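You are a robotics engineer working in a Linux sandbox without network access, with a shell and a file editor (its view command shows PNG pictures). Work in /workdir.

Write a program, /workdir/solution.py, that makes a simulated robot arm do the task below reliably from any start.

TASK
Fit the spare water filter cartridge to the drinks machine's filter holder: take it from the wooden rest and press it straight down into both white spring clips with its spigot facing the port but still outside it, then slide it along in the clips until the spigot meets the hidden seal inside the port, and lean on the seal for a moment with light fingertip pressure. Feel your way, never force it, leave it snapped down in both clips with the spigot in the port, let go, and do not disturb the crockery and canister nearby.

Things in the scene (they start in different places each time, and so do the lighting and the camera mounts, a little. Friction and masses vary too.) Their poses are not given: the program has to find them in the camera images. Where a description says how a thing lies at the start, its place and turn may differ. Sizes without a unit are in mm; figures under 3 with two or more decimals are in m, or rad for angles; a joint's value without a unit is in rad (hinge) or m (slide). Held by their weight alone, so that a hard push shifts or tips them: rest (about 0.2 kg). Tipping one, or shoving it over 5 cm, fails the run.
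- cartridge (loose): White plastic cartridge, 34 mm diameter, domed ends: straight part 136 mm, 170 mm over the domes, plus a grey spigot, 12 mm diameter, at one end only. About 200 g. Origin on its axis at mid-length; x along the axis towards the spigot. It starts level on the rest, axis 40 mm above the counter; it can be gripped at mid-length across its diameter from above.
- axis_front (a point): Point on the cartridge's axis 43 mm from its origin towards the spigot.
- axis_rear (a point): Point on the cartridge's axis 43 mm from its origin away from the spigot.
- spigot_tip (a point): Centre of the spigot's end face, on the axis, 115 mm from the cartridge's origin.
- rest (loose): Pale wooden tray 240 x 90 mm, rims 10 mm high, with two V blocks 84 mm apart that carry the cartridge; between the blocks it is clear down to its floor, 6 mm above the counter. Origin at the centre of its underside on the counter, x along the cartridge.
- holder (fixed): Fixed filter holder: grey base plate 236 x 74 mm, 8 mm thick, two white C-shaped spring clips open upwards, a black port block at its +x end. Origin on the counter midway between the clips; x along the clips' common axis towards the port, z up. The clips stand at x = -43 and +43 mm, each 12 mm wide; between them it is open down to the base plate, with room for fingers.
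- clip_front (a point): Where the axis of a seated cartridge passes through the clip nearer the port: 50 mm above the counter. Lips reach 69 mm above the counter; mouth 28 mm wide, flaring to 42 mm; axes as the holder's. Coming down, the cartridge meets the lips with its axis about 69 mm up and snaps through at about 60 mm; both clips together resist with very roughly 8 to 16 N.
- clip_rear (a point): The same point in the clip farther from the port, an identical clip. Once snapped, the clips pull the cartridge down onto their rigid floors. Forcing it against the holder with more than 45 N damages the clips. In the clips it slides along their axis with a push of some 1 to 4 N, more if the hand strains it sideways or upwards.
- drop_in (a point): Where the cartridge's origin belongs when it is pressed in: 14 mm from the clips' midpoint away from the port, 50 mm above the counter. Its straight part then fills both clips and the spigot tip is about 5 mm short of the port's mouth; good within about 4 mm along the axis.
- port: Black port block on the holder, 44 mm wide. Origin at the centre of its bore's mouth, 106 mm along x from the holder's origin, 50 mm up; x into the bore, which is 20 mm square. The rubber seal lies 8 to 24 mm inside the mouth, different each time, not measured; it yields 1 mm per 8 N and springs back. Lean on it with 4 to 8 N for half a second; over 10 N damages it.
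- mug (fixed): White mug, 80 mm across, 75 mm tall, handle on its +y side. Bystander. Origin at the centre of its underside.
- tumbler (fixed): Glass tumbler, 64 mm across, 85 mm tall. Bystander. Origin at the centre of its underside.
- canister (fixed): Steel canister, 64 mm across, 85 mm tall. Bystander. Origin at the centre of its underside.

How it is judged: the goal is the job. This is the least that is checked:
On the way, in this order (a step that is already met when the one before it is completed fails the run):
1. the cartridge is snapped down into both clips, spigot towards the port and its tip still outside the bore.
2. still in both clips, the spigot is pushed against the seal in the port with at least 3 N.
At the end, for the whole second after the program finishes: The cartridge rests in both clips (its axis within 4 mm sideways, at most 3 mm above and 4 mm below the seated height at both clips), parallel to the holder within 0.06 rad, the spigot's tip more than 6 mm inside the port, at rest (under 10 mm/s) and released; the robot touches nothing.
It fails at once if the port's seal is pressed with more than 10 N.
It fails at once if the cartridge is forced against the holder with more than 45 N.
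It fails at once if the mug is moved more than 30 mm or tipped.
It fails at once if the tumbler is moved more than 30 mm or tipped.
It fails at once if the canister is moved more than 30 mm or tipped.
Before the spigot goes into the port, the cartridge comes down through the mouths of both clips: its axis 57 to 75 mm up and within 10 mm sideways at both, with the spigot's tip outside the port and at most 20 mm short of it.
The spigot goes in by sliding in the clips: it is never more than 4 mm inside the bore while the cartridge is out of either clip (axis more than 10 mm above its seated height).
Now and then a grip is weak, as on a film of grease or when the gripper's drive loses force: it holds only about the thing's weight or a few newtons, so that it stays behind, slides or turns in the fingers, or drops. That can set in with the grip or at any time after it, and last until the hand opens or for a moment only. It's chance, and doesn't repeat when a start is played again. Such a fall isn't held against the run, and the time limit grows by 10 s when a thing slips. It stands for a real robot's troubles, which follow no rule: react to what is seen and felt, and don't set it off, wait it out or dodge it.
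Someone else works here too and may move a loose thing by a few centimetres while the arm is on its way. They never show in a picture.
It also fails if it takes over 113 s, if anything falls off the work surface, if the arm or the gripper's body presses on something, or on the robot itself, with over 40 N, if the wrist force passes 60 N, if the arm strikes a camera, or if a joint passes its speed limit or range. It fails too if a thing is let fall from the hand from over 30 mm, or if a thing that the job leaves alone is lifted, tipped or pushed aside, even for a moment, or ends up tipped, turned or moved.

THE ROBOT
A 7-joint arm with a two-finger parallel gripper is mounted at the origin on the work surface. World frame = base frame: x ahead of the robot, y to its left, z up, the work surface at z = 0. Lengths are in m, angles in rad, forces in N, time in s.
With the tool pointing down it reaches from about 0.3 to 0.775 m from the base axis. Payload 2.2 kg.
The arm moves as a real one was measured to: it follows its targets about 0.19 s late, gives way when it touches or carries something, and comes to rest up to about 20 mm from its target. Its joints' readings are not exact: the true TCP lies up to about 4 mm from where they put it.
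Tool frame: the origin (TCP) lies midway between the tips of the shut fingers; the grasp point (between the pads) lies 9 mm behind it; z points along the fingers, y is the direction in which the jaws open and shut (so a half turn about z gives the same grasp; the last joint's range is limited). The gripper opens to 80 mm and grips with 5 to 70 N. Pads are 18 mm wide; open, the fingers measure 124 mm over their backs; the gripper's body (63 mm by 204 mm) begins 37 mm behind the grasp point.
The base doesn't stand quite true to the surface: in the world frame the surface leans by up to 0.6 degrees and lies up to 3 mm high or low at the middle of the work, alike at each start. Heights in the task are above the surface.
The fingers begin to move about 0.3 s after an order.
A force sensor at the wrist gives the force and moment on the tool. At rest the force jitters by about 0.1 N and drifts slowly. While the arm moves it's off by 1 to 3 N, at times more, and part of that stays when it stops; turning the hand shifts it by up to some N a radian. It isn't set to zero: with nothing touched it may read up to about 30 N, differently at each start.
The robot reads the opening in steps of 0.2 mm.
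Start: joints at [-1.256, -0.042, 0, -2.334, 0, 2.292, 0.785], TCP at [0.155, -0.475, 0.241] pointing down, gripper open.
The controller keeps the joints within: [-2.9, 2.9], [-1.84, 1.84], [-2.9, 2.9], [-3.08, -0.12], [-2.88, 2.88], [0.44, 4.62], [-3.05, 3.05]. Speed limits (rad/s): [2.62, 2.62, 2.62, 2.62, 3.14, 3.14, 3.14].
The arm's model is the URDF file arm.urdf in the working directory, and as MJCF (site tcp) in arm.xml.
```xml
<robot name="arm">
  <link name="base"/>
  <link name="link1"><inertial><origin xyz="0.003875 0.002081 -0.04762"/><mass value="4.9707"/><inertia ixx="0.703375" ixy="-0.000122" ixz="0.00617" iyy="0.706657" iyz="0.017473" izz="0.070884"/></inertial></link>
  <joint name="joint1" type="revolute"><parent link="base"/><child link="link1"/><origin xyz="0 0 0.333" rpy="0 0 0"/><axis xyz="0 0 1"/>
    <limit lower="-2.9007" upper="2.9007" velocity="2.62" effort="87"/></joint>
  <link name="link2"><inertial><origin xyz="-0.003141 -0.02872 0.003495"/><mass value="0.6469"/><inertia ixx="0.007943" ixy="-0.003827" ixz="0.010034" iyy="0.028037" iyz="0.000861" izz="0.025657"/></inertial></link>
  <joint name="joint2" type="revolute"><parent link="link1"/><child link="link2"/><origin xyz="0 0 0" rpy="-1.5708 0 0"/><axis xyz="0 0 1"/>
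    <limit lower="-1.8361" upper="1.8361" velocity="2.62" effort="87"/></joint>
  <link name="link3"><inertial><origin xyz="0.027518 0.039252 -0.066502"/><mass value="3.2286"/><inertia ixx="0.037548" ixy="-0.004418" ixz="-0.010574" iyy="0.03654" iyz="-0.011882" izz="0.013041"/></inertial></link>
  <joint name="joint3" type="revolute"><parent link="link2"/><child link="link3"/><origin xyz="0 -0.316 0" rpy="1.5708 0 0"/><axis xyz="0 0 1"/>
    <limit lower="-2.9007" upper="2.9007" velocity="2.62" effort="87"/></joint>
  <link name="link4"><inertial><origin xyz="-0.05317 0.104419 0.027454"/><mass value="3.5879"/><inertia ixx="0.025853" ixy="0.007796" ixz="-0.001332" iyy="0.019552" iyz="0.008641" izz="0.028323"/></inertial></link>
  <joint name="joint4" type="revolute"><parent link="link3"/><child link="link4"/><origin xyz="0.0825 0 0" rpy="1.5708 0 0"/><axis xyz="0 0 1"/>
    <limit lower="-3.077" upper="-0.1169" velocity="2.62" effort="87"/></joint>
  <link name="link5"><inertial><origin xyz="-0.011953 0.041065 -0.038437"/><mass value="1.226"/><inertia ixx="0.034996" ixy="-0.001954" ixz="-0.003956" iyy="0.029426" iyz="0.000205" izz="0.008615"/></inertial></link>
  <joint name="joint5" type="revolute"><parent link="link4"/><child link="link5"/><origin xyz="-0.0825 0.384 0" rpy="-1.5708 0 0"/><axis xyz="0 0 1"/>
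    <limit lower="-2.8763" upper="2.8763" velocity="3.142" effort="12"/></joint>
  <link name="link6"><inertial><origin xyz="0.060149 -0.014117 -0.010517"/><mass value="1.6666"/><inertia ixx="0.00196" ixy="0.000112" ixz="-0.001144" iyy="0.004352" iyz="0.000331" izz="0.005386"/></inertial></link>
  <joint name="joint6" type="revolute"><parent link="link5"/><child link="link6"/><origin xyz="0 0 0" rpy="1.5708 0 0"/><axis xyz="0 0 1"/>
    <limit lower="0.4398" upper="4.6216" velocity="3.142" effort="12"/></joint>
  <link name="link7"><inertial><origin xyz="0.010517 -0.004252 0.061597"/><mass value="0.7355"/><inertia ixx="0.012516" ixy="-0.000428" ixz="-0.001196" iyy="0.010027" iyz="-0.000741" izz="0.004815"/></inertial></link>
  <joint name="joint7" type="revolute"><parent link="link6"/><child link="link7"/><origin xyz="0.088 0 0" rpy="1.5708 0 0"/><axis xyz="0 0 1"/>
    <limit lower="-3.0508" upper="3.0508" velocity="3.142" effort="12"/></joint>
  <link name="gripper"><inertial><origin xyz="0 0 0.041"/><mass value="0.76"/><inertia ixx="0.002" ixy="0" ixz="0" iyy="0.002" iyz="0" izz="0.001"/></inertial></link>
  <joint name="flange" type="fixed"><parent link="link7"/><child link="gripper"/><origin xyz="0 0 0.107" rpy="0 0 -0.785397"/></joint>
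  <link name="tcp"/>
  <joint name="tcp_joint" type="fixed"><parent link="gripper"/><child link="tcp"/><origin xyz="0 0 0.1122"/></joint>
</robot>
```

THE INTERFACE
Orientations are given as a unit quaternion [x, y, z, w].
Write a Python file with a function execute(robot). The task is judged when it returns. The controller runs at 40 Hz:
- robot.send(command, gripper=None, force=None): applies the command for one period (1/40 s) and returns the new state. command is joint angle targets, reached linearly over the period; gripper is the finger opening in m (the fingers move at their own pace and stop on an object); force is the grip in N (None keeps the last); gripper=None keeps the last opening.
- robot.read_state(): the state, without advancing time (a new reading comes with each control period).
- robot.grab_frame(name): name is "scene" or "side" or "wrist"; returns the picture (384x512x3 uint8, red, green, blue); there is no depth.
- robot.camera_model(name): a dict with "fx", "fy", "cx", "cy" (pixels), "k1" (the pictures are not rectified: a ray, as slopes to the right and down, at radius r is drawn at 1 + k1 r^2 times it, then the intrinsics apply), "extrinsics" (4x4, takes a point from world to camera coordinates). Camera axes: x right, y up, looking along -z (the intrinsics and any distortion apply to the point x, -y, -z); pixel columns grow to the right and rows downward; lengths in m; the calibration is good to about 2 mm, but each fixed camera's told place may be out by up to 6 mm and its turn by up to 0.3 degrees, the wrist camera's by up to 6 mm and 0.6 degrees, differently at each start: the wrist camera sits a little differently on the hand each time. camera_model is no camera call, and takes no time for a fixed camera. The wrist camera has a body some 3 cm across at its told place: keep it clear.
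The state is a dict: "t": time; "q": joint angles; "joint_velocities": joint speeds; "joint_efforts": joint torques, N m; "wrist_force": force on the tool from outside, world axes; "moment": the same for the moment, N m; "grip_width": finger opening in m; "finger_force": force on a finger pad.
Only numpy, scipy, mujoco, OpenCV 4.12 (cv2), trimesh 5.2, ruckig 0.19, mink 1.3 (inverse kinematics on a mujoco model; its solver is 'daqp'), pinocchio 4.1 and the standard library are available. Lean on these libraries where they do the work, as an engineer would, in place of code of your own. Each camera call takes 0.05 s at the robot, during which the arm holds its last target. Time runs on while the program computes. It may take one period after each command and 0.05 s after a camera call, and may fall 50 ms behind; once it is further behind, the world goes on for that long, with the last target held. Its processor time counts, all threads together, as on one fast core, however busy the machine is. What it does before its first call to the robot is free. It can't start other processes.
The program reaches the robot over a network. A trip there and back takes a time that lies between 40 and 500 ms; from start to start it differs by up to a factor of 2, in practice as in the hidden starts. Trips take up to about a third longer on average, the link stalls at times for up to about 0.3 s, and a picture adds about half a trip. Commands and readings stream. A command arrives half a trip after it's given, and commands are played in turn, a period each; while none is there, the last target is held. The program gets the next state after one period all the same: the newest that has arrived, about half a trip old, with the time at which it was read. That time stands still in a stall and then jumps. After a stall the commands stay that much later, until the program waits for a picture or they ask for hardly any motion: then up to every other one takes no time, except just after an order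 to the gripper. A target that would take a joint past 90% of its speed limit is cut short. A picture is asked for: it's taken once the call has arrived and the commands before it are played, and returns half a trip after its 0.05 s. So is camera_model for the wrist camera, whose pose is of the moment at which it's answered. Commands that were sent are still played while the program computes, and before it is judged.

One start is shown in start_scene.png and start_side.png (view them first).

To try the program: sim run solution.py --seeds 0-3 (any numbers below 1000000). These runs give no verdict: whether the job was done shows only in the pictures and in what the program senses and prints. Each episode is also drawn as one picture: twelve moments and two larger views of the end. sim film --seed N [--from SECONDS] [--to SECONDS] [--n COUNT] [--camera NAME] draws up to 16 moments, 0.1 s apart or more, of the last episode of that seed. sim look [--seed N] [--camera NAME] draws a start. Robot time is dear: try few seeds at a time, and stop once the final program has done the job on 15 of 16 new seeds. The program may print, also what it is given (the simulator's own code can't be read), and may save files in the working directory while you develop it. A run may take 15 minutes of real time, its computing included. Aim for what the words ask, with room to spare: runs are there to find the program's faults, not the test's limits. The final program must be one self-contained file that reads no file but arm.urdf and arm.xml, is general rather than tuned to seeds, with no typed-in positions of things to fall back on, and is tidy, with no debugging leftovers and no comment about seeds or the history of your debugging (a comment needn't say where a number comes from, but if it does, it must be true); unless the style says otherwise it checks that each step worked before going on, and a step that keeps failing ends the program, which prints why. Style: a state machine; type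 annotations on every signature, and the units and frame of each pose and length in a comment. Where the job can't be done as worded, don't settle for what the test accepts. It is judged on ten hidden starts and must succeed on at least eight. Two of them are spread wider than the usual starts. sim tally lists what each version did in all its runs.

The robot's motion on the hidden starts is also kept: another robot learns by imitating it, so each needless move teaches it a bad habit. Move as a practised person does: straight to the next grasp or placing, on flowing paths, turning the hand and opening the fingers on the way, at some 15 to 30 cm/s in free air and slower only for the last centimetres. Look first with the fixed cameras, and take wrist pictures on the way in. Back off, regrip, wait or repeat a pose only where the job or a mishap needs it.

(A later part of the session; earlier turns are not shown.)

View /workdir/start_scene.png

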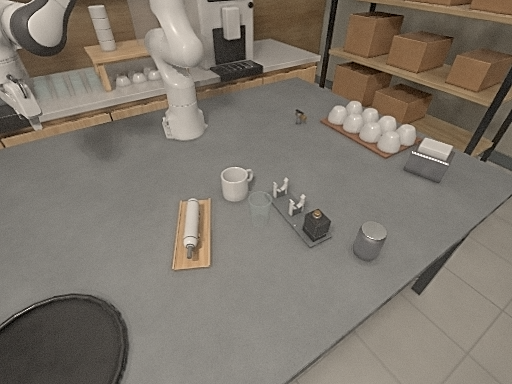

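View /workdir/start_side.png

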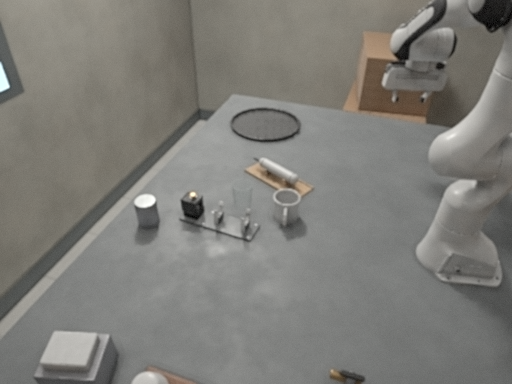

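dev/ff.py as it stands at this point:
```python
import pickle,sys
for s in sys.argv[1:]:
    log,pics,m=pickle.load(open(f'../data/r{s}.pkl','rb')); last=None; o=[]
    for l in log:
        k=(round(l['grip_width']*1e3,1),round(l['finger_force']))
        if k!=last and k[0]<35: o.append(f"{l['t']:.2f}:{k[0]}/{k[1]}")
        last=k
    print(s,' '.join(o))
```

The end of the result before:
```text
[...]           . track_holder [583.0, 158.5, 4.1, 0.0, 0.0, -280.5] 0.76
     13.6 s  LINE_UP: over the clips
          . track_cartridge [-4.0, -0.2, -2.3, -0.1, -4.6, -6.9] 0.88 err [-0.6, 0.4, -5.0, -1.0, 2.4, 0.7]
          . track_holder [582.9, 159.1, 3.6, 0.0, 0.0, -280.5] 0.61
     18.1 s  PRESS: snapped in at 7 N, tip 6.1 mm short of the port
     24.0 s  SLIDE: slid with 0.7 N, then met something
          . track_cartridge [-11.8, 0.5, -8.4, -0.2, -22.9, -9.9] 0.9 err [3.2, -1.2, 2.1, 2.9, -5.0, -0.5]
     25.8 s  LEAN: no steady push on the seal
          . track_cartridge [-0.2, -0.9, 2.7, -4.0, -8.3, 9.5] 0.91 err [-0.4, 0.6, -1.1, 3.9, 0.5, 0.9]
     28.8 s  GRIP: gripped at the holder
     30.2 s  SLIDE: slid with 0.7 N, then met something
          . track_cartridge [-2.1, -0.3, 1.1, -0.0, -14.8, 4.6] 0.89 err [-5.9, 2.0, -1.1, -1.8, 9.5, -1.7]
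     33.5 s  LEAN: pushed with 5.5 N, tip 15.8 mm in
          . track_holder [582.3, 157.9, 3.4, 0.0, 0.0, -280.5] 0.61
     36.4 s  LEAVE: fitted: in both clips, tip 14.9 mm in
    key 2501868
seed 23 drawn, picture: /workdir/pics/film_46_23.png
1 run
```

```bash
cd /workdir/dev; python ff.py 19 5 6 7 8 9 10 13 14 15 16 17 20 22| cut -c1-700; cd ..; wc solution.py; awk 'length>120{print FNR": "length}' solution.py; sed -n '/^# -* arm/,$p' solution.py | head -330
```

```bash
cd /workdir; sed -n '/^# -* arm/,$p' solution.py | tail -n +331
```

```text
19 10.38:34.4/0 10.38:33.6/17 10.41:33.1/60 14.97:33.8/5 15.26:33.9/1 15.91:34.2/0 15.93:31.7/0 15.96:29.4/0 15.98:26.8/0 16.01:24.3/0 16.03:21.8/0 16.07:17.7/0 16.10:15.2/0 16.12:12.7/0 17.13:0.5/0 17.83:1.1/0 17.86:2.7/0 17.88:4.6/0 17.91:6.6/0 17.93:8.2/0 17.95:10.5/0 17.98:12.9/0 18.00:15.4/0 18.02:17.9/0 18.05:20.3/0 18.07:22.8/0 18.10:25.3/0 26.02:34.7/0 26.09:33.1/60 28.70:33.3/40 35.97:33.8/7 35.99:33.1/60 54.09:33.9/2
5 9.46:33.3/60 9.48:33.1/60 31.54:33.4/12 31.57:34.7/0
6 8.28:34.4/0 8.31:33.1/60 29.62:33.4/12 29.65:34.7/0
7 8.61:33.3/60 8.62:33.1/60 28.25:33.9/2
8 7.83:33.6/17 7.85:33.1/60 27.92:33.3/28 27.94:34.2/0
9 9.62:34.4/1 9.65:33.1/60 30.77:33.4/13 30.79:34.7/0
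10 9.06:33.3/60 9.08:33.1/60 17.84:33.0/60 17.92:33.1/60 29.43:33.6/12 29.45:34.7/0
13 8.54:33.1/60 27.25:33.3/29 27.27:34.2/0
14 9.75:33.6/17 9.78:33.1/60 31.10:33.9/2
15 8.88:33.6/17 8.90:33.1/60 30.93:33.6/11 30.96:34.7/0
16 9.28:33.6/17 9.30:33.1/60 30.88:33.9/3
17 8.29:34.4/1 8.32:33.1/60 8.72:33.8/5 9.00:33.9/1 9.03:34.7/0 9.77:33.8/0 9.79:32.0/0 9.82:29.8/0 9.84:27.5/0 9.87:25.1/0 17.09:33.1/60 40.22:33.6/12
20 14.23:33.3/60 14.26:33.1/60 34.84:33.3/28 34.87:34.2/0
22 9.47:33.3/60 9.50:33.1/60 10.37:33.8/5 10.59:34.5/0 11.26:30.9/0 11.28:28.4/0 11.31:26.1/0 11.33:23.5/0 11.36:21.0/0 11.38:18.5/0 11.41:16.0/0 11.43:13.5/0 11.46:11.0/0 11.48:8.5/0 11.51:6.0/0 11.53:3.6/0 11.54:3.1/0 20.12:34.4/0 20.12:33.6/17 20.15:33.1/60
 1254  8053 66615 solution.py
272: 121
415: 122
554: 121
905: 121
954: 122
1095: 121
# ----------------------------------------------------------------------------------------------------- arm

PERIOD = 0.025  # s
TCP_TO_HAND = matrix([0, 0, -0.009, np.pi, 0, 0])  # the hand in the tool frame

# The arm acts as springs to its targets, at the joints and at the tool, working against sag and joint friction.
JOINT_STIFFNESS = np.diag([40.0, 30.0, 50.0, 25.0, 35.0, 25.0, 10.0])  # N m/rad
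TOOL_STIFFNESS = np.diag([400.0] * 3 + [15.0] * 3)                     # N/m, N m/rad
JOINT_FRICTION = np.array([0.6, 0.0, 0.6, 0.85, 0.4, 0.62, 0.48])      # N m
SHOULDER_FRICTION = 1.6                                                # N m at the second joint per m of reach
JOINT_BIAS = np.array([-0.17, 0.0, 0.1, -0.45, 0.0, -0.22, 0.0])       # N m
SAG_WEIGHT = 3.8                                                       # N at the tool
NO_PUSH = np.zeros(6)


class Abort(Exception):
    """The job cannot go on; the message says why."""


class Arm:
    """Moves the hand in the world, leading its joint targets by what sag and friction would hold back."""

    def __init__(self, robot: Any) -> None:
        self.model = mujoco.MjModel.from_xml_path("arm.xml")
        self.planned = mink.Configuration(self.model)
        self.sensed = mink.Configuration(self.model)
        self.reach_task = mink.FrameTask("tcp", "site", position_cost=1.0, orientation_cost=0.3)
        self.elbow_task = mink.DampingTask(self.model, [1e-3, 1e-3, 1.0, 1e-3, 1e-3, 1e-3, 1e-3])
        self.limits = [mink.ConfigurationLimit(self.model, min_distance_from_limits=0.08)]
        self.robot = robot
        self.state = robot.read_state()
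        self.history: deque[dict[str, Any]] = deque([self.state], maxlen=80)
        self.planned.update(self.state["q"])
        self.goal: Pose = pose_of(self.hand())  # hand in world
        self.heading = np.zeros(7)              # per joint, -1 to 1: which way it last went
        self.drag = np.zeros(7)                 # the same, rate-limited
        self.awake = 0.0                        # 0 to 1: fades the lead in
        self.load = 0.0                         # N, weight carried
        self.push = NO_PUSH                     # N and N m, world axes: what the hand is to exert
        self.order: dict[str, float] = {}       # gripper order to go with the next command

    def hand(self) -> Transform:
        """The hand in the world, by the joint readings."""
        self.sensed.update(self.state["q"])
        return self.sensed.get_transform_frame_to_world("tcp", "site").as_matrix() @ TCP_TO_HAND

    def recent(self, key: str, seconds: float) -> Array:
        """The readings of the last seconds."""
        return np.array([state[key] for state in self.history if state["t"] >= self.state["t"] - seconds])

    def force(self, seconds: float = 0.06) -> Array:
        """Mean wrist force (N, world axes, not zeroed) over the last seconds."""
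        return self.recent("wrist_force", seconds).mean(axis=0)

    def note(self, state: dict[str, Any]) -> None:
        """Take in a reading."""
        if state["t"] > self.state["t"]:
            self.history.append(state)
        self.state = state

    def springs(self) -> tuple[Array, Array]:
        """The tool's Jacobian (world axes) and the arm's stiffness (N m/rad) at the goal."""
        jacobian = np.zeros((6, 7))
        mujoco.mj_jacSite(self.model, self.planned.data, jacobian[:3], jacobian[3:], self.model.site("tcp").id)
        return jacobian, JOINT_STIFFNESS + jacobian.T @ TOOL_STIFFNESS @ jacobian

    def give(self, direction: Array) -> float:
        """How far the hand gives way (m/N) along a direction (world axes)."""
        jacobian, stiffness = self.springs()
        lever = direction @ jacobian[:3]
        return float(lever @ np.linalg.solve(stiffness, lever))

    def step(self) -> None:
        """Send one period's command for the present goal and push."""
        before = self.planned.q
        self.reach_task.set_target(mink.SE3.from_matrix(matrix(self.goal) @ np.linalg.inv(TCP_TO_HAND)))
        for _ in range(2):
            tasks = [self.reach_task, self.elbow_task]
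            self.planned.integrate_inplace(mink.solve_ik(self.planned, tasks, 1.0, "daqp", limits=self.limits), 1.0)
        self.heading = np.clip(self.heading + (self.planned.q - before) / 0.0006, -1, 1)
        self.drag += np.clip(self.heading - self.drag, -0.25, 0.25)
        self.awake = min(self.awake + 0.1, 1.0)
        jacobian, stiffness = self.springs()
        friction = JOINT_FRICTION + np.eye(7)[1] * SHOULDER_FRICTION * np.hypot(*self.goal[:2])
        torque = JOINT_BIAS + friction * self.drag + jacobian[2] * (SAG_WEIGHT + self.load) + self.push @ jacobian
        lead = np.linalg.solve(stiffness, torque)
        self.note(self.robot.send(self.planned.q + self.awake * lead, **self.order))
        self.order = {}

    def hold(self, seconds: float, until: Callable[[], bool] = bool) -> bool:
        """Stay for some seconds; True if that was cut short because a condition was met."""
        for _ in range(round(seconds / PERIOD)):
            self.step()
            if until():
                return True
        return False

    def reachable(self, hand: Transform) -> Pose:
        """Pose of the hand (world), its yaw unwrapped to suit the last joint's range."""
        pose = pose_of(hand)
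        middle = np.arctan2(pose[1], pose[0]) + np.pi / 4
        pose[5] = middle + (pose[5] - middle + np.pi) % (2 * np.pi) - np.pi
        return pose

    def move(self, corners: Sequence[Pose], speed: float = 0.28, until: Callable[[], bool] = bool) -> bool:
        """Sweep past corners (hand in world) to the last one at up to speed (m/s); False if a condition stopped it."""
        points = np.vstack([self.goal, *corners])
        degree = min(2, len(points) - 1)
        knots = np.r_[np.zeros(degree), np.linspace(0, 1, len(points) - degree + 1), np.ones(degree)]
        path = BSpline(knots, points, degree)(np.linspace(0, 1, 400))
        strides = np.diff(path, axis=0) * [1, 1, 1, 0.22, 0.22, 0.22]  # m: a turn counts as at this radius
        stations = np.r_[0, np.cumsum(np.linalg.norm(strides, axis=1) + 1e-9)]
        request, timing = ruckig.InputParameter(1), ruckig.Trajectory(1)
        request.current_position, request.target_position = [0.0], [stations[-1]]
        request.max_velocity, request.max_acceleration, request.max_jerk = [speed], [0.7], [3.0]
        request.min_acceleration = [-0.45]
        ruckig.Ruckig(1).calculate(request, timing)
        for time in np.arange(PERIOD, timing.duration + PERIOD, PERIOD):
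            station = timing.at_time(min(time, timing.duration))[0][0]
            self.goal = np.array([np.interp(station, stations, column) for column in path.T])
            self.step()
            if until():
                return False
        return True

    def anchor(self) -> None:
        """Let the next move start from where the resting hand really is, so that it takes out the error."""
        self.planned.update(self.state["q"])
        self.goal = self.reachable(self.hand())

    def bear(self, extra: Array, rate: float, until: Callable[[], bool]) -> bool:
        """Add a force (N, world axes) to the push at a rate (N/s); False if a condition stopped it."""
        count = 1 + int(np.linalg.norm(extra) / rate / PERIOD)
        for _ in range(count):
            self.push = self.push + np.r_[extra, 0, 0, 0] / count
            self.step()
            if until():
                return False
        return True

    def relax(self, seconds: float = 0.4) -> None:
        """Ease off: make the goal where the hand is, and let the push fade."""
        start, push, here = self.goal, self.push, self.reachable(self.hand())
        for share in np.linspace(0, 1, round(seconds / PERIOD) + 1)[1:]:
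            self.goal, self.push = start + share * (here - start), push * (1 - share)
            self.heading = np.zeros(7)
            self.step()

    def picture(self, camera: str) -> Array:
        """A picture from one of the cameras."""
        picture = self.robot.grab_frame(camera)
        self.note(self.robot.read_state())
        return picture


# ----------------------------------------------------------------------------------------------------- job

WIDE, AJAR, NARROW = 0.080, 0.056, 0.048  # m, finger openings: usual, at the holder, and where room is short
GRIP_FORCE = 60.0                       # N
WEIGHT = 2.0                            # N, the cartridge
GRASP = shift(0.002, 0.0, 0.0)          # m, hand in cartridge frame: where it is gripped, given room
OVERLOOK = shift(0.012, 0.0, 0.125)     # m, hand in cartridge frame: where it is looked at on the way in
CLEAR_Z, CARRY_Z = 0.115, 0.200         # m, hand in world: above the crockery, and while carrying
HOVER_Z = 0.081                         # m, the cartridge's axis in holder frame: just above the lips
SNAP_DRIFT = 0.001                      # m that the hand falls back from the port as the cartridge snaps in
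FINGER_ROOM = 0.023                     # m, holder frame: hand x up to which the fingers clear the clips
PRESS_RATES = (9.0, 2.5)                # N/s down onto the clips: until the lips are felt, and after
PRESS_LIMIT = 25.0                      # N
LEAN_RATE, LEAN_FORCE = 3.0, 6.0        # N/s and N, on the seal
BUMP_FORCE = 8.0                        # N, felt in what should be free air
MARGIN = 0.006                          # m, wanted between the hand and things that it should not touch
TIME_LIMIT = 108.0                      # s
MAX_VISITS = 8                          # to any one state
# Points (m, hand frame) under the gripper's body and under the wrist camera.
HAND_UNDERSIDE = np.vstack([box(np.linspace(-0.032, 0.032, 5), np.linspace(-0.102, 0.102, 21), (0.037,)),
                            box((0.045, 0.087), (-0.033, 0.009), (0.063,))])


class State(Enum):
    """Steps of the job; the last three are reached only after a mishap."""
    SURVEY = auto()
    APPROACH = auto()
    DESCEND = auto()
    GRIP = auto()
    CARRY = auto()
    LINE_UP = auto()
    PRESS = auto()
    SLIDE = auto()
    LEAN = auto()
    LEAVE = auto()
    DONE = auto()
    SET_DOWN = auto()
    REGRIP = auto()
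    FIND = auto()


def crowding(hand: Transform, opening: float, posts: Sequence[Post], floor: float) -> float:
    """How badly the hand (world) lacks its margin to the posts and the floor (m, world height); a touch counts 1."""
    finger = FINGER + [0, opening / 2, 0]
    points = apply(hand, np.vstack([finger, finger * [1, -1, 1], HAND_UNDERSIDE]))
    gaps = np.array([2 * (points[:, 2].min() - floor), *(post.gaps(points).min() for post in posts)])
    return float((np.maximum(1 - gaps / MARGIN, 0) ** 2).sum())


def plan_grasp(cartridge: Transform, posts: Sequence[Post], floor: float,
               failed: Sequence[Transform]) -> tuple[Transform, float]:
    """The plainest untried grasp (hand in cartridge frame) and opening (m) that has room above the floor (m, world).

    Where something stands close, the hand leans about the cartridge's axis, grips higher or grips off the middle.
    """
    choices = itertools.product(np.linspace(-0.42, 0.42, 15), (0.0, -0.01, 0.012, 0.03, -0.055), (0.0, 0.004),
                                (WIDE, NARROW))
    ranked = sorted((abs(roll) + 30 * abs(along) + 60 * high + 10 * (WIDE - opening), roll, along, high, opening)
                    for roll, along, high, opening in choices)
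    least, best = np.inf, (GRASP, WIDE)
    for oddness, roll, along, high, opening in ranked:
        if oddness >= least:
            break
        grasp = GRASP @ matrix([along, 0, 0, roll, 0, 0]) @ shift(z=high)
        repeats = sum(abs(old[0, 3] - grasp[0, 3]) < 0.005 and abs(pose_of(old)[3] - roll) < 0.05 for old in failed)
        cost = oddness + 4 * crowding(cartridge @ grasp, opening, posts, floor) + 10 * repeats
        if cost < least:
            least, best = cost, (grasp, opening)
    return best


class Job:
    """The state machine: each step acts, checks the outcome and names the next state."""

    def __init__(self, robot: Any) -> None:
        self.arm = Arm(robot)
        self.lenses = {name: robot.camera_model(name) for name in ("scene", "side", "wrist")}
        self.mount = np.linalg.inv(self.lenses["wrist"]["extrinsics"] @ self.arm.hand())  # wrist camera in hand
        self.calibrated = False
        self.holder = np.eye(4)     # in world
        self.cartridge = np.eye(4)  # in world, as last seen
        self.held = np.eye(4)       # cartridge in hand, as last seen
        self.grasp = GRASP          # hand in cartridge frame, as planned
        self.opening = WIDE         # m, as planned
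        self.failed: list[Transform] = []    # hand in cartridge frame: grasps that were blocked
        self.touched: list[Post] = []        # obstacles that were felt but not seen
        self.zero_moment = np.zeros(3)       # N m, world axes: the wrist's reading with nothing touched
        self.empty_places: list[Array] = []  # m, world: where the cartridge was looked for in vain
        self.zero = np.zeros(3)     # N, world axes: the wrist's reading with nothing touched
        self.friction = 3.5         # N, push that slides the cartridge; assumed high until it is felt
        self.state = State.SURVEY

    def run(self) -> None:
        """Step through the states until the job is done; raises Abort if it cannot be."""
        visits: Counter[State] = Counter()
        while self.state is not State.DONE:
            visits[self.state] += 1
            if visits[self.state] > MAX_VISITS:
                raise Abort(f"{self.state.name} has been tried {MAX_VISITS} times")
            if self.arm.state["t"] > TIME_LIMIT and self.state is not State.LEAVE:
                raise Abort(f"out of time before {self.state.name}")
            self.state = getattr(self, self.state.name.lower())()

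    def say(self, message: str, following: State) -> State:
        """Report how a step ended, and pass on the state that follows."""
        print(f"{self.arm.state['t']:5.1f} s  {self.state.name}: {message}")
        return following

    # Sensing.

    def fixed_views(self) -> list[View]:
        """Fresh pictures from both fixed cameras, in the world frame."""
        return [View(self.arm.picture(name), self.lenses[name], np.linalg.inv(self.lenses[name]["extrinsics"]))
                for name in ("scene", "side")]

    def wrist_view(self, settle: float = 0.3) -> View:
        """A fresh wrist picture, in the world frame, after settle (s) for the arm to catch up with its goal."""
        self.arm.hold(settle)
        view = View(self.arm.picture("wrist"), self.lenses["wrist"], self.mount)
        if not self.calibrated and self.arm.state["grip_width"] > WIDE - 0.001:
            pads = locate_pads(view)
            self.calibrated = pads.quality > 0.55
            if self.calibrated:
                self.mount = np.linalg.inv(pads.transform) @ self.mount
                view.place(self.mount)
        view.hide(box((0.0, 0.025), (-0.04, 0.04), (0.037, 0.050)))
        for side in (-1, 1):
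            view.hide((FINGER + [0, self.arm.state["grip_width"] / 2, 0]) * [1, side, 1])
        view.place(self.arm.hand() @ self.mount)
        return view

    def see_held(self, view: View) -> bool:
        """Update where the cartridge lies between the fingers and mask it in the view; False if it is not there."""
        hand = self.arm.hand()
        view.place(self.mount)
        fit = track_cartridge(view, self.held)
        view.place(hand @ self.mount)
        if fit.quality < 0.5:
            return False
        self.held, self.cartridge = fit.transform, hand @ fit.transform
        for points in (BODY, SPIGOT):
            view.hide(apply(self.cartridge, points))
        return True

    def see_in_holder(self, settle: float = 0.0) -> bool:
        """Update the cartridge and the holder from one close picture; False if the cartridge is not in the hand."""
        view = self.wrist_view(settle)
        if not self.see_held(view):
            return False
        fit = track_holder(view, self.holder)
        if fit.quality > 0.45:
            self.holder = fit.transform
        return True

    def placing(self) -> Pose:
        """The held cartridge in the holder frame."""
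        return pose_of(np.linalg.inv(self.holder) @ self.arm.hand() @ self.held)

    def axis_points(self) -> Array:
        """The cartridge's axis at the rear clip, the front clip and the spigot's tip (m, holder frame), as last seen."""
        return apply(np.linalg.inv(self.holder) @ self.cartridge, box((-CLIP_X, CLIP_X, SPIGOT_TIP_X), (0,), (0,)))

    def clips_snapped(self) -> int:
        """How many clips the cartridge was last seen down in."""
        points = self.axis_points()[:2]
        return int((np.abs(points - box((-CLIP_X, CLIP_X), (0,), (SEAT_Z,))) < [0.03, 0.006, 0.007]).all(axis=1).sum())

    def on_clips(self) -> bool:
        """Whether the cartridge was last seen in the clips or lying on their lips."""
        offsets = self.axis_points()[:2] - box((-CLIP_X, CLIP_X), (0,), ((SEAT_Z + LIP_Z) / 2,))
        return bool((np.abs(offsets) < [0.035, 0.010, 0.018]).all())

    def fitting_state(self) -> State:
        """The step to go on with, by how many clips hold the cartridge."""
        return (State.LINE_UP, State.PRESS, State.SLIDE)[self.clips_snapped()]
```

```text

    def depth(self) -> float:
        """How far (m) the spigot's tip was last seen inside the port."""
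        return float(self.axis_points()[2, 0] - MOUTH_X)

    def felt(self, seconds: float = 0.06) -> Array:
        """Force on the cartridge from the holder (N, holder axes)."""
        return (self.arm.force(seconds) - self.zero) @ self.holder[:3, :3]

    def bumped(self) -> bool:
        """Whether the hand has met something on a move through free air."""
        return bool(np.linalg.norm(self.arm.force(0.1) - self.zero) > BUMP_FORCE)

    def emptied(self) -> bool:
        """Whether the fingers have shut past the cartridge's diameter."""
        return self.arm.state["grip_width"] < 2 * RADIUS - 0.006

    def firm(self) -> bool:
        """Whether the fingers squeeze the cartridge about as hard as they were told to."""
        return not self.emptied() and self.arm.state["finger_force"] > 0.7 * GRIP_FORCE

    def well_held(self) -> bool:
        """Whether the grip is firm, with the cartridge level on the pads and the fingers where they clear the clips."""
        x, _, z, _, pitch, _ = pose_of(self.held)
        return self.firm() and bool(-0.006 < x < 0.008 and abs(z) < 0.007 and abs(pitch) < 0.09)

    # Shared moves.

    def over_clips(self, height: float) -> Pose:
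        """Hand pose (world) that has the held cartridge level over the drop-in point, its axis at a height (m)."""
        return self.arm.reachable(self.holder @ shift(DROP_IN_X + SNAP_DRIFT, 0.0, height) @ np.linalg.inv(self.held))

    def rise(self, towards: Pose) -> list[Pose]:
        """Corners (hand in world), if any are needed, that lead straight up past the crockery and bend towards a pose."""
        here = self.arm.goal
        if here[2] > CLEAR_Z:
            return []
        top = np.r_[here[:2], max(towards[2], CLEAR_Z + 0.05), here[3:]]
        share = 0.14 / max(np.linalg.norm(towards[:2] - here[:2]), 0.28)
        return [raised(here, 0.03), top, top + share * (towards - top)]

    def grasp_between_clips(self) -> Transform:
        """The grasp (hand in cartridge frame) nearest the usual one that has the fingers clear of the clips."""
        x = (np.linalg.inv(self.holder) @ self.cartridge @ GRASP)[0, 3]  # m, holder frame
        return GRASP @ shift(np.clip(x, 0.003 - FINGER_ROOM, FINGER_ROOM - 0.003) - x)

    def let_go(self) -> None:
        """Take the strain off the cartridge and open the fingers a little."""
        self.arm.load = 0.0
        self.arm.relax(0.3)
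        self.arm.order = {"gripper": AJAR}
        if not self.arm.hold(3.0, lambda: self.arm.state["grip_width"] > 2 * RADIUS + 0.003):
            raise Abort("the fingers do not open")

    def yield_sideways(self) -> None:
        """Give way a little to any force across the clips' axis."""
        strain = self.holder[:3, :3] @ (self.felt() * [0, 1, 1])
        self.arm.push = self.arm.push + np.r_[np.clip(strain, -4, 4), 0, 0, 0] * 0.7 * PERIOD

    def blocked(self) -> State:
        """Note where the lowered hand has come down on something, unless it is with a finger, and look again."""
        hand = self.arm.hand()
        lift = max((self.arm.force() - self.zero)[2], 1.0)                           # N
        side = hand[:3, 0] @ (self.arm.state["moment"] - self.zero_moment) / lift  # m, hand y
        self.failed.append(self.grasp)
        if abs(side) > 0.055:
            self.touched.append(Post(*apply(hand, np.array([0.0, np.clip(side, -0.1, 0.1), 0.037])), 0.015))
        return self.say("the hand met something", State.APPROACH)

    # States.

    def survey(self) -> State:
        """Find the holder and the cartridge with the fixed cameras."""
        views = self.fixed_views()
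        holder = survey_holder(views)
        rest = search(views, ON_REST_PROBES, (*WORK_CENTRE, REST_Z), WORK_HALF, 0.005, AXIS_YAWS, 1)[0]
        cartridge = survey_cartridge(views, rest.transform, holder.transform)
        if holder.quality < 0.35 or cartridge.quality < 0.45:
            return self.say("the holder or the cartridge is not to be seen", State.SURVEY)
        self.holder, self.cartridge = holder.transform, cartridge.transform
        return self.say("found the holder and the cartridge", State.APPROACH)

    def approach(self) -> State:
        """Bring the open hand over the cartridge and locate it with the wrist camera."""
        target = self.arm.reachable(matrix(pose_of(self.cartridge) * [1, 1, 1, 0, 0, 1]) @ OVERLOOK)
        target[2] = max(target[2], REST_Z + OVERLOOK[2, 3])
        if not 0.27 < np.hypot(*target[:2]) < 0.80:
            raise Abort("the cartridge lies out of reach")
        middle = (self.arm.goal + target) / 2
        middle[:2] *= max(1.0, min(0.47, np.hypot(*target[:2])) / np.hypot(*middle[:2]))  # swing round the base
        middle[2] = max(middle[2], target[2])
        self.arm.load, self.arm.order = 0.0, {"gripper": WIDE}
        self.arm.move(self.rise(middle) + [middle, target])
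        view = self.wrist_view()
        fit = locate_cartridge(view, self.cartridge, 0.08)
        if fit.quality < 0.6:
            self.empty_places.append(self.cartridge[:3, 3])
            return self.say("the cartridge is not under the hand", State.FIND)
        offset, self.cartridge = pose_of(np.linalg.inv(self.cartridge) @ fit.transform), fit.transform
        if abs(offset[5]) > 0.7 or np.hypot(*offset[:2]) > 0.07:
            return self.say("the cartridge lies otherwise than expected", State.APPROACH)
        if np.linalg.norm((self.cartridge - self.holder @ shift(CLIP_X))[:2, 3]) < 0.14 and not self.on_clips():
            self.holder = best_of([locate_holder(view, self.holder), Fit(self.holder, 0.55)]).transform
        if self.on_clips():
            self.grasp, self.opening = self.grasp_between_clips(), AJAR
        else:
            posts = locate_obstacles(view, self.holder, self.cartridge) + self.touched
            floor = min(self.cartridge[2, 3] - RADIUS, self.holder[2, 3] + 0.010)  # m, world: counter or tray
            self.grasp, self.opening = plan_grasp(self.cartridge, posts, floor, self.failed)
        return self.say("the cartridge is under the hand", State.DESCEND)

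    def descend(self) -> State:
        """Lower the open fingers round the cartridge."""
        target = self.arm.reachable(self.cartridge @ self.grasp)
        self.zero, self.zero_moment = self.arm.force(), self.arm.state["moment"]
        self.arm.order = {"gripper": self.opening}
        if not self.arm.move([raised(target, 0.07), raised(target, 0.03), target], 0.18, self.bumped):
            return self.blocked()
        return State.GRIP

    def grip(self) -> State:
        """See that the cartridge lies between the pads, and centre the hand on it while the fingers shut."""
        arm = self.arm
        view = self.wrist_view(0.2)
        touching = self.felt()[2] > 2.0 and not self.on_clips()
        self.held = np.linalg.inv(arm.hand()) @ self.cartridge
        seen = self.see_held(view)
        target = arm.reachable(upright(self.cartridge) @ self.grasp)
        error = np.linalg.norm(target[:3] - arm.hand()[:3, 3])  # m
        if touching and not (seen and error < 0.007 and self.held[2, 3] > -0.006):
            return self.blocked()
        if not seen or error > 0.025:
            return self.say("the cartridge is not between the pads", State.APPROACH)
        if error < 0.007:
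            self.zero, arm.order = arm.force(), {"gripper": 0.0, "force": GRIP_FORCE}
        if error > 0.002 and not touching:
            arm.anchor()
            arm.move([target])
        if error >= 0.007:
            return self.say("the cartridge was off centre", State.GRIP)
        arm.hold(3.0, lambda: arm.state["grip_width"] < 2 * RADIUS + 0.002)
        if not arm.hold(0.6, self.firm):
            return self.say("no firm grip", State.REGRIP)
        self.held = matrix(pose_of(np.linalg.inv(arm.hand()) @ self.cartridge) * [1, 0, 1, 0, 1, 0])  # jaws centre it
        if not self.on_clips():
            return self.say("gripped", State.CARRY)
        return self.say("gripped at the holder", self.fitting_state())

    def carry(self) -> State:
        """Lift the cartridge over the crockery, and locate the holder from just short of it, past the cartridge."""
        from_left = self.placing()[1] > -0.025
        target = self.arm.reachable(self.holder @ shift(0.025, 0.075 if from_left else -0.125, CARRY_Z))
        self.arm.load, self.empty_places = WEIGHT, []
        if not self.arm.move(self.rise(target) + [target], until=self.emptied):
            stayed = np.linalg.norm((self.arm.hand() - self.cartridge)[:3, 3]) < 0.06
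            return self.say("the cartridge slipped out of the fingers", State.APPROACH if stayed else State.FIND)
        view = self.wrist_view()
        if self.emptied():
            return self.say("the cartridge slipped out of the fingers", State.FIND)
        self.see_held(view)
        fit = locate_holder(view, self.holder)
        as_expected = np.linalg.norm((fit.transform - self.holder)[:3, 3]) < 0.014
        if fit.quality < (0.38 if as_expected else 0.5):
            self.holder = survey_holder(self.fixed_views()).transform
            return self.say("the holder is not where it was expected", State.CARRY)
        self.holder = fit.transform
        return self.say("the holder is in view", State.LINE_UP)

    def line_up(self) -> State:
        """Bring the cartridge to just above the clips' lips, and look at both once more."""
        way_in = [self.over_clips(z) for z in (0.16, CLEAR_Z) if self.arm.goal[2] > z]
        self.arm.load = WEIGHT
        self.arm.move([*way_in, self.over_clips(HOVER_Z)], 0.2, self.emptied)
        if self.emptied() or not self.see_in_holder(0.3):
            return self.say("the cartridge is not seen in the fingers", State.FIND if self.emptied() else State.SET_DOWN)
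        self.arm.hold(0.1)
        self.zero = self.arm.force(0.3)
        if not self.well_held():
            return self.say("the grip is no good for pressing", State.SET_DOWN)
        return self.say("over the clips", State.PRESS)

    def meet_lips(self) -> None:
        """Lower the cartridge to the lips, taking out what error is left."""
        self.arm.anchor()
        target = self.over_clips(LIP_Z + 0.001)
        self.arm.move([raised(target, 0.6 * (self.arm.goal[2] - target[2])), target], 0.03)

    def press(self) -> State:
        """Press straight down, ever harder, until the cartridge drops through the lips and meets the floors."""
        arm = self.arm
        resumed = self.clips_snapped() > 0
        if resumed:
            arm.move([self.over_clips(SEAT_Z + 0.002)], 0.03)
        else:
            self.meet_lips()
        give, wanted = arm.give(np.eye(3)[2]), arm.goal[2]  # m/N; m, world height the hand would sink to if free
        lowest = self.over_clips(SEAT_Z + 0.005)[2]          # m, world: from here on the press is a push, not a motion
        through = SEAT_Z + (0.0015 if resumed else 0.004)    # m, holder frame: with the axis below it the snap is over
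        peak = 0.0                                           # N
        while True:
            wanted -= PRESS_RATES[int(peak > 3.0)] * give * PERIOD
            arm.goal[2] = min(arm.goal[2], max(wanted, lowest))
            self.yield_sideways()
            arm.push[2] = (wanted - arm.goal[2]) / give
            arm.step()
            height, force = self.placing()[2], self.felt()[2]
            if height < through and peak > 4.0:
                break
            if peak < 4.0 <= force and not resumed:
                through = max(through, min(height - 0.012, SEAT_Z + 0.009))
            peak = max(peak, force)
            if max(force, -arm.push[2] - 5.0) > PRESS_LIMIT or height < SEAT_Z - 0.005 or self.emptied():
                break
        arm.relax()
        if not self.see_in_holder() or not self.well_held():
            return self.say("the cartridge has moved in the fingers", State.REGRIP)
        if self.clips_snapped() < 2:
            return self.say(f"not in both clips at {peak:.0f} N", self.fitting_state())
        return self.say(f"snapped in at {peak:.0f} N, tip {-self.depth() * 1e3:.1f} mm short of the port", State.SLIDE)

    def slide(self) -> State:
        """Slide the cartridge towards the port until the push rises above the clips' friction."""
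        arm, axis = self.arm, self.holder[:3, 0]
        stride = LEAN_RATE * arm.give(axis) * PERIOD  # m: on meeting the seal the force grows at LEAN_RATE
        start = self.placing()[0]  # m, holder frame, like end
        end = min(MOUTH_X + SEAL_DEPTHS[1] + 0.004 - SPIGOT_TIP_X, FINGER_ROOM + self.held[0, 3])
        trail: list[tuple[float, float]] = []  # (m, N): place and push
        lightest = self.friction               # N
        for _ in range(int((end - start + 0.015) / stride)):
            arm.goal[:3] += axis * stride
            if len(trail) * PERIOD > 0.6:  # by then the strain left from pressing has gone
                self.yield_sideways()
            arm.step()
            place, push = self.placing()[0], -self.felt(0.1)[0]
            trail.append((place, push))
            behind = [force for x, force in trail if max(start + 0.001, place - 0.005) < x < place - 0.001]
            if len(behind) > 5:
                self.friction = min(float(np.median(behind)), 4.0)
                lightest = min(lightest, self.friction)
            if push > self.friction + 1.5:
                return self.say(f"slid with {self.friction:.1f} N, then met something", State.LEAN)
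            if place > end or not self.firm():
                break
        self.friction = lightest  # what came later was the pads' friction
        arm.relax()
        self.see_held(self.wrist_view(0.0))
        return self.say("the grip gave way before the seal was felt", State.REGRIP)

    def lean(self) -> State:
        """Top the push up to fingertip pressure, hold it, and see that it is the seal that resists."""
        arm, axis = self.arm, self.holder[:3, 0]
        # At rest the clips may bear all of their sliding friction or none of it: aim between the two.
        wanted = LEAN_FORCE + self.friction - 0.35 * max(self.friction, 1.0)  # N
        start = self.placing()[0]  # m, holder frame

        def amiss() -> bool:
            return self.placing()[0] > start + 0.003 or -self.felt()[0] > wanted + 1.2

        for _ in range(5):
            arm.hold(0.7, amiss)
            arm.hold(1.0, lambda: amiss() or abs(self.felt(0.1)[0] - self.felt(0.3)[0]) < 0.12)
            if amiss():
                break
            shortfall = wanted + self.felt(0.1)[0]  # N
            if shortfall < 0.8:
                arm.hold(0.3)
                seen, push = self.see_held(self.wrist_view(0.0)), -self.felt()[0]
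                if seen and self.depth() > SEAL_DEPTHS[0] - 0.003 and push > wanted - 1.5:
                    return self.say(f"pushed with {push:.1f} N, tip {self.depth() * 1e3:.1f} mm in", State.LEAVE)
                break
            if not arm.bear(axis * min(shortfall, 3.0), LEAN_RATE, amiss):
                break
        arm.relax()
        before = self.held[0, 3]
        firm = self.see_held(self.wrist_view(0.0)) and self.well_held() and abs(self.held[0, 3] - before) < 0.001
        if firm and self.placing()[0] > start + 0.002:
            return self.say("that was not the seal yet", State.SLIDE)
        return self.say("no steady push on the seal", State.REGRIP)

    def leave(self) -> State:
        """Let go, lift the hand clear, and see that the cartridge has stayed fitted."""
        self.let_go()
        self.arm.move([raised(self.arm.goal, 0.10)])
        view = self.wrist_view()
        fit = fit_cartridge(view, upright(self.cartridge), (0.005, 0.005, 0.003, 0, 0.005, 0.03))
        self.cartridge = (fit if fit.quality > 0.6 else locate_cartridge(view, self.cartridge, 0.04)).transform
        view.hide(apply(self.cartridge, BODY))
        self.holder = track_holder(view, self.holder).transform
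        if self.clips_snapped() < 2 or self.depth() < 0.006:
            return self.say("the cartridge has not stayed in place", State.APPROACH)
        return self.say(f"fitted: in both clips, tip {self.depth() * 1e3:.1f} mm in", State.DONE)

    def set_down(self) -> State:
        """Rest the cartridge on the clips' lips, so that it can be gripped afresh."""
        self.meet_lips()
        self.arm.move([raised(self.arm.goal, -0.005)], 0.01, lambda: self.felt()[2] > WEIGHT)
        self.cartridge = self.arm.hand() @ self.held
        return self.say("the cartridge rests on the lips", State.REGRIP)

    def regrip(self) -> State:
        """Open the fingers round the supported cartridge and centre them on it again."""
        self.let_go()
        self.grasp = self.grasp_between_clips() if self.on_clips() else self.grasp
        self.arm.move([self.arm.reachable(upright(self.cartridge) @ self.grasp)], 0.08)
        return State.GRIP

    def find(self) -> State:
        """Look for a cartridge that has fallen: under the hand, with the fixed cameras, then from higher up."""
        arm = self.arm
        arm.load, arm.order = 0.0, {"gripper": WIDE}
        arm.move([np.r_[arm.goal[:2], max(arm.goal[2], CARRY_Z), 0, 0, arm.goal[5]]])
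        views = self.fixed_views()
        below = matrix([*arm.goal[:2], self.holder[2, 3] + RADIUS, 0, 0, arm.goal[5]])
        fit = locate_cartridge(self.wrist_view(0.0), below, arm.goal[2])
        if fit.quality < 0.7:
            fresh = [fit for fit in survey_fallen(views, self.holder)
                     if all(np.linalg.norm(fit.transform[:3, 3] - place) > 0.05 for place in self.empty_places)]
            fit = best_of([fit, *fresh])
        if fit.quality < 0.65:
            arm.move([np.r_[arm.goal[:2], 0.33, arm.goal[3:]]])
            return self.say("the cartridge is not to be seen", State.FIND)
        self.cartridge = fit.transform
        return self.say("found the cartridge", State.APPROACH)


def execute(robot: Any) -> None:
    """Fit the cartridge, or print why it could not be done."""
    cv2.setNumThreads(1)
    job = Job(robot)
    try:
        job.run()
    except Abort as reason:
        job.arm.relax()
        print(f"Stopped: {reason}")
```

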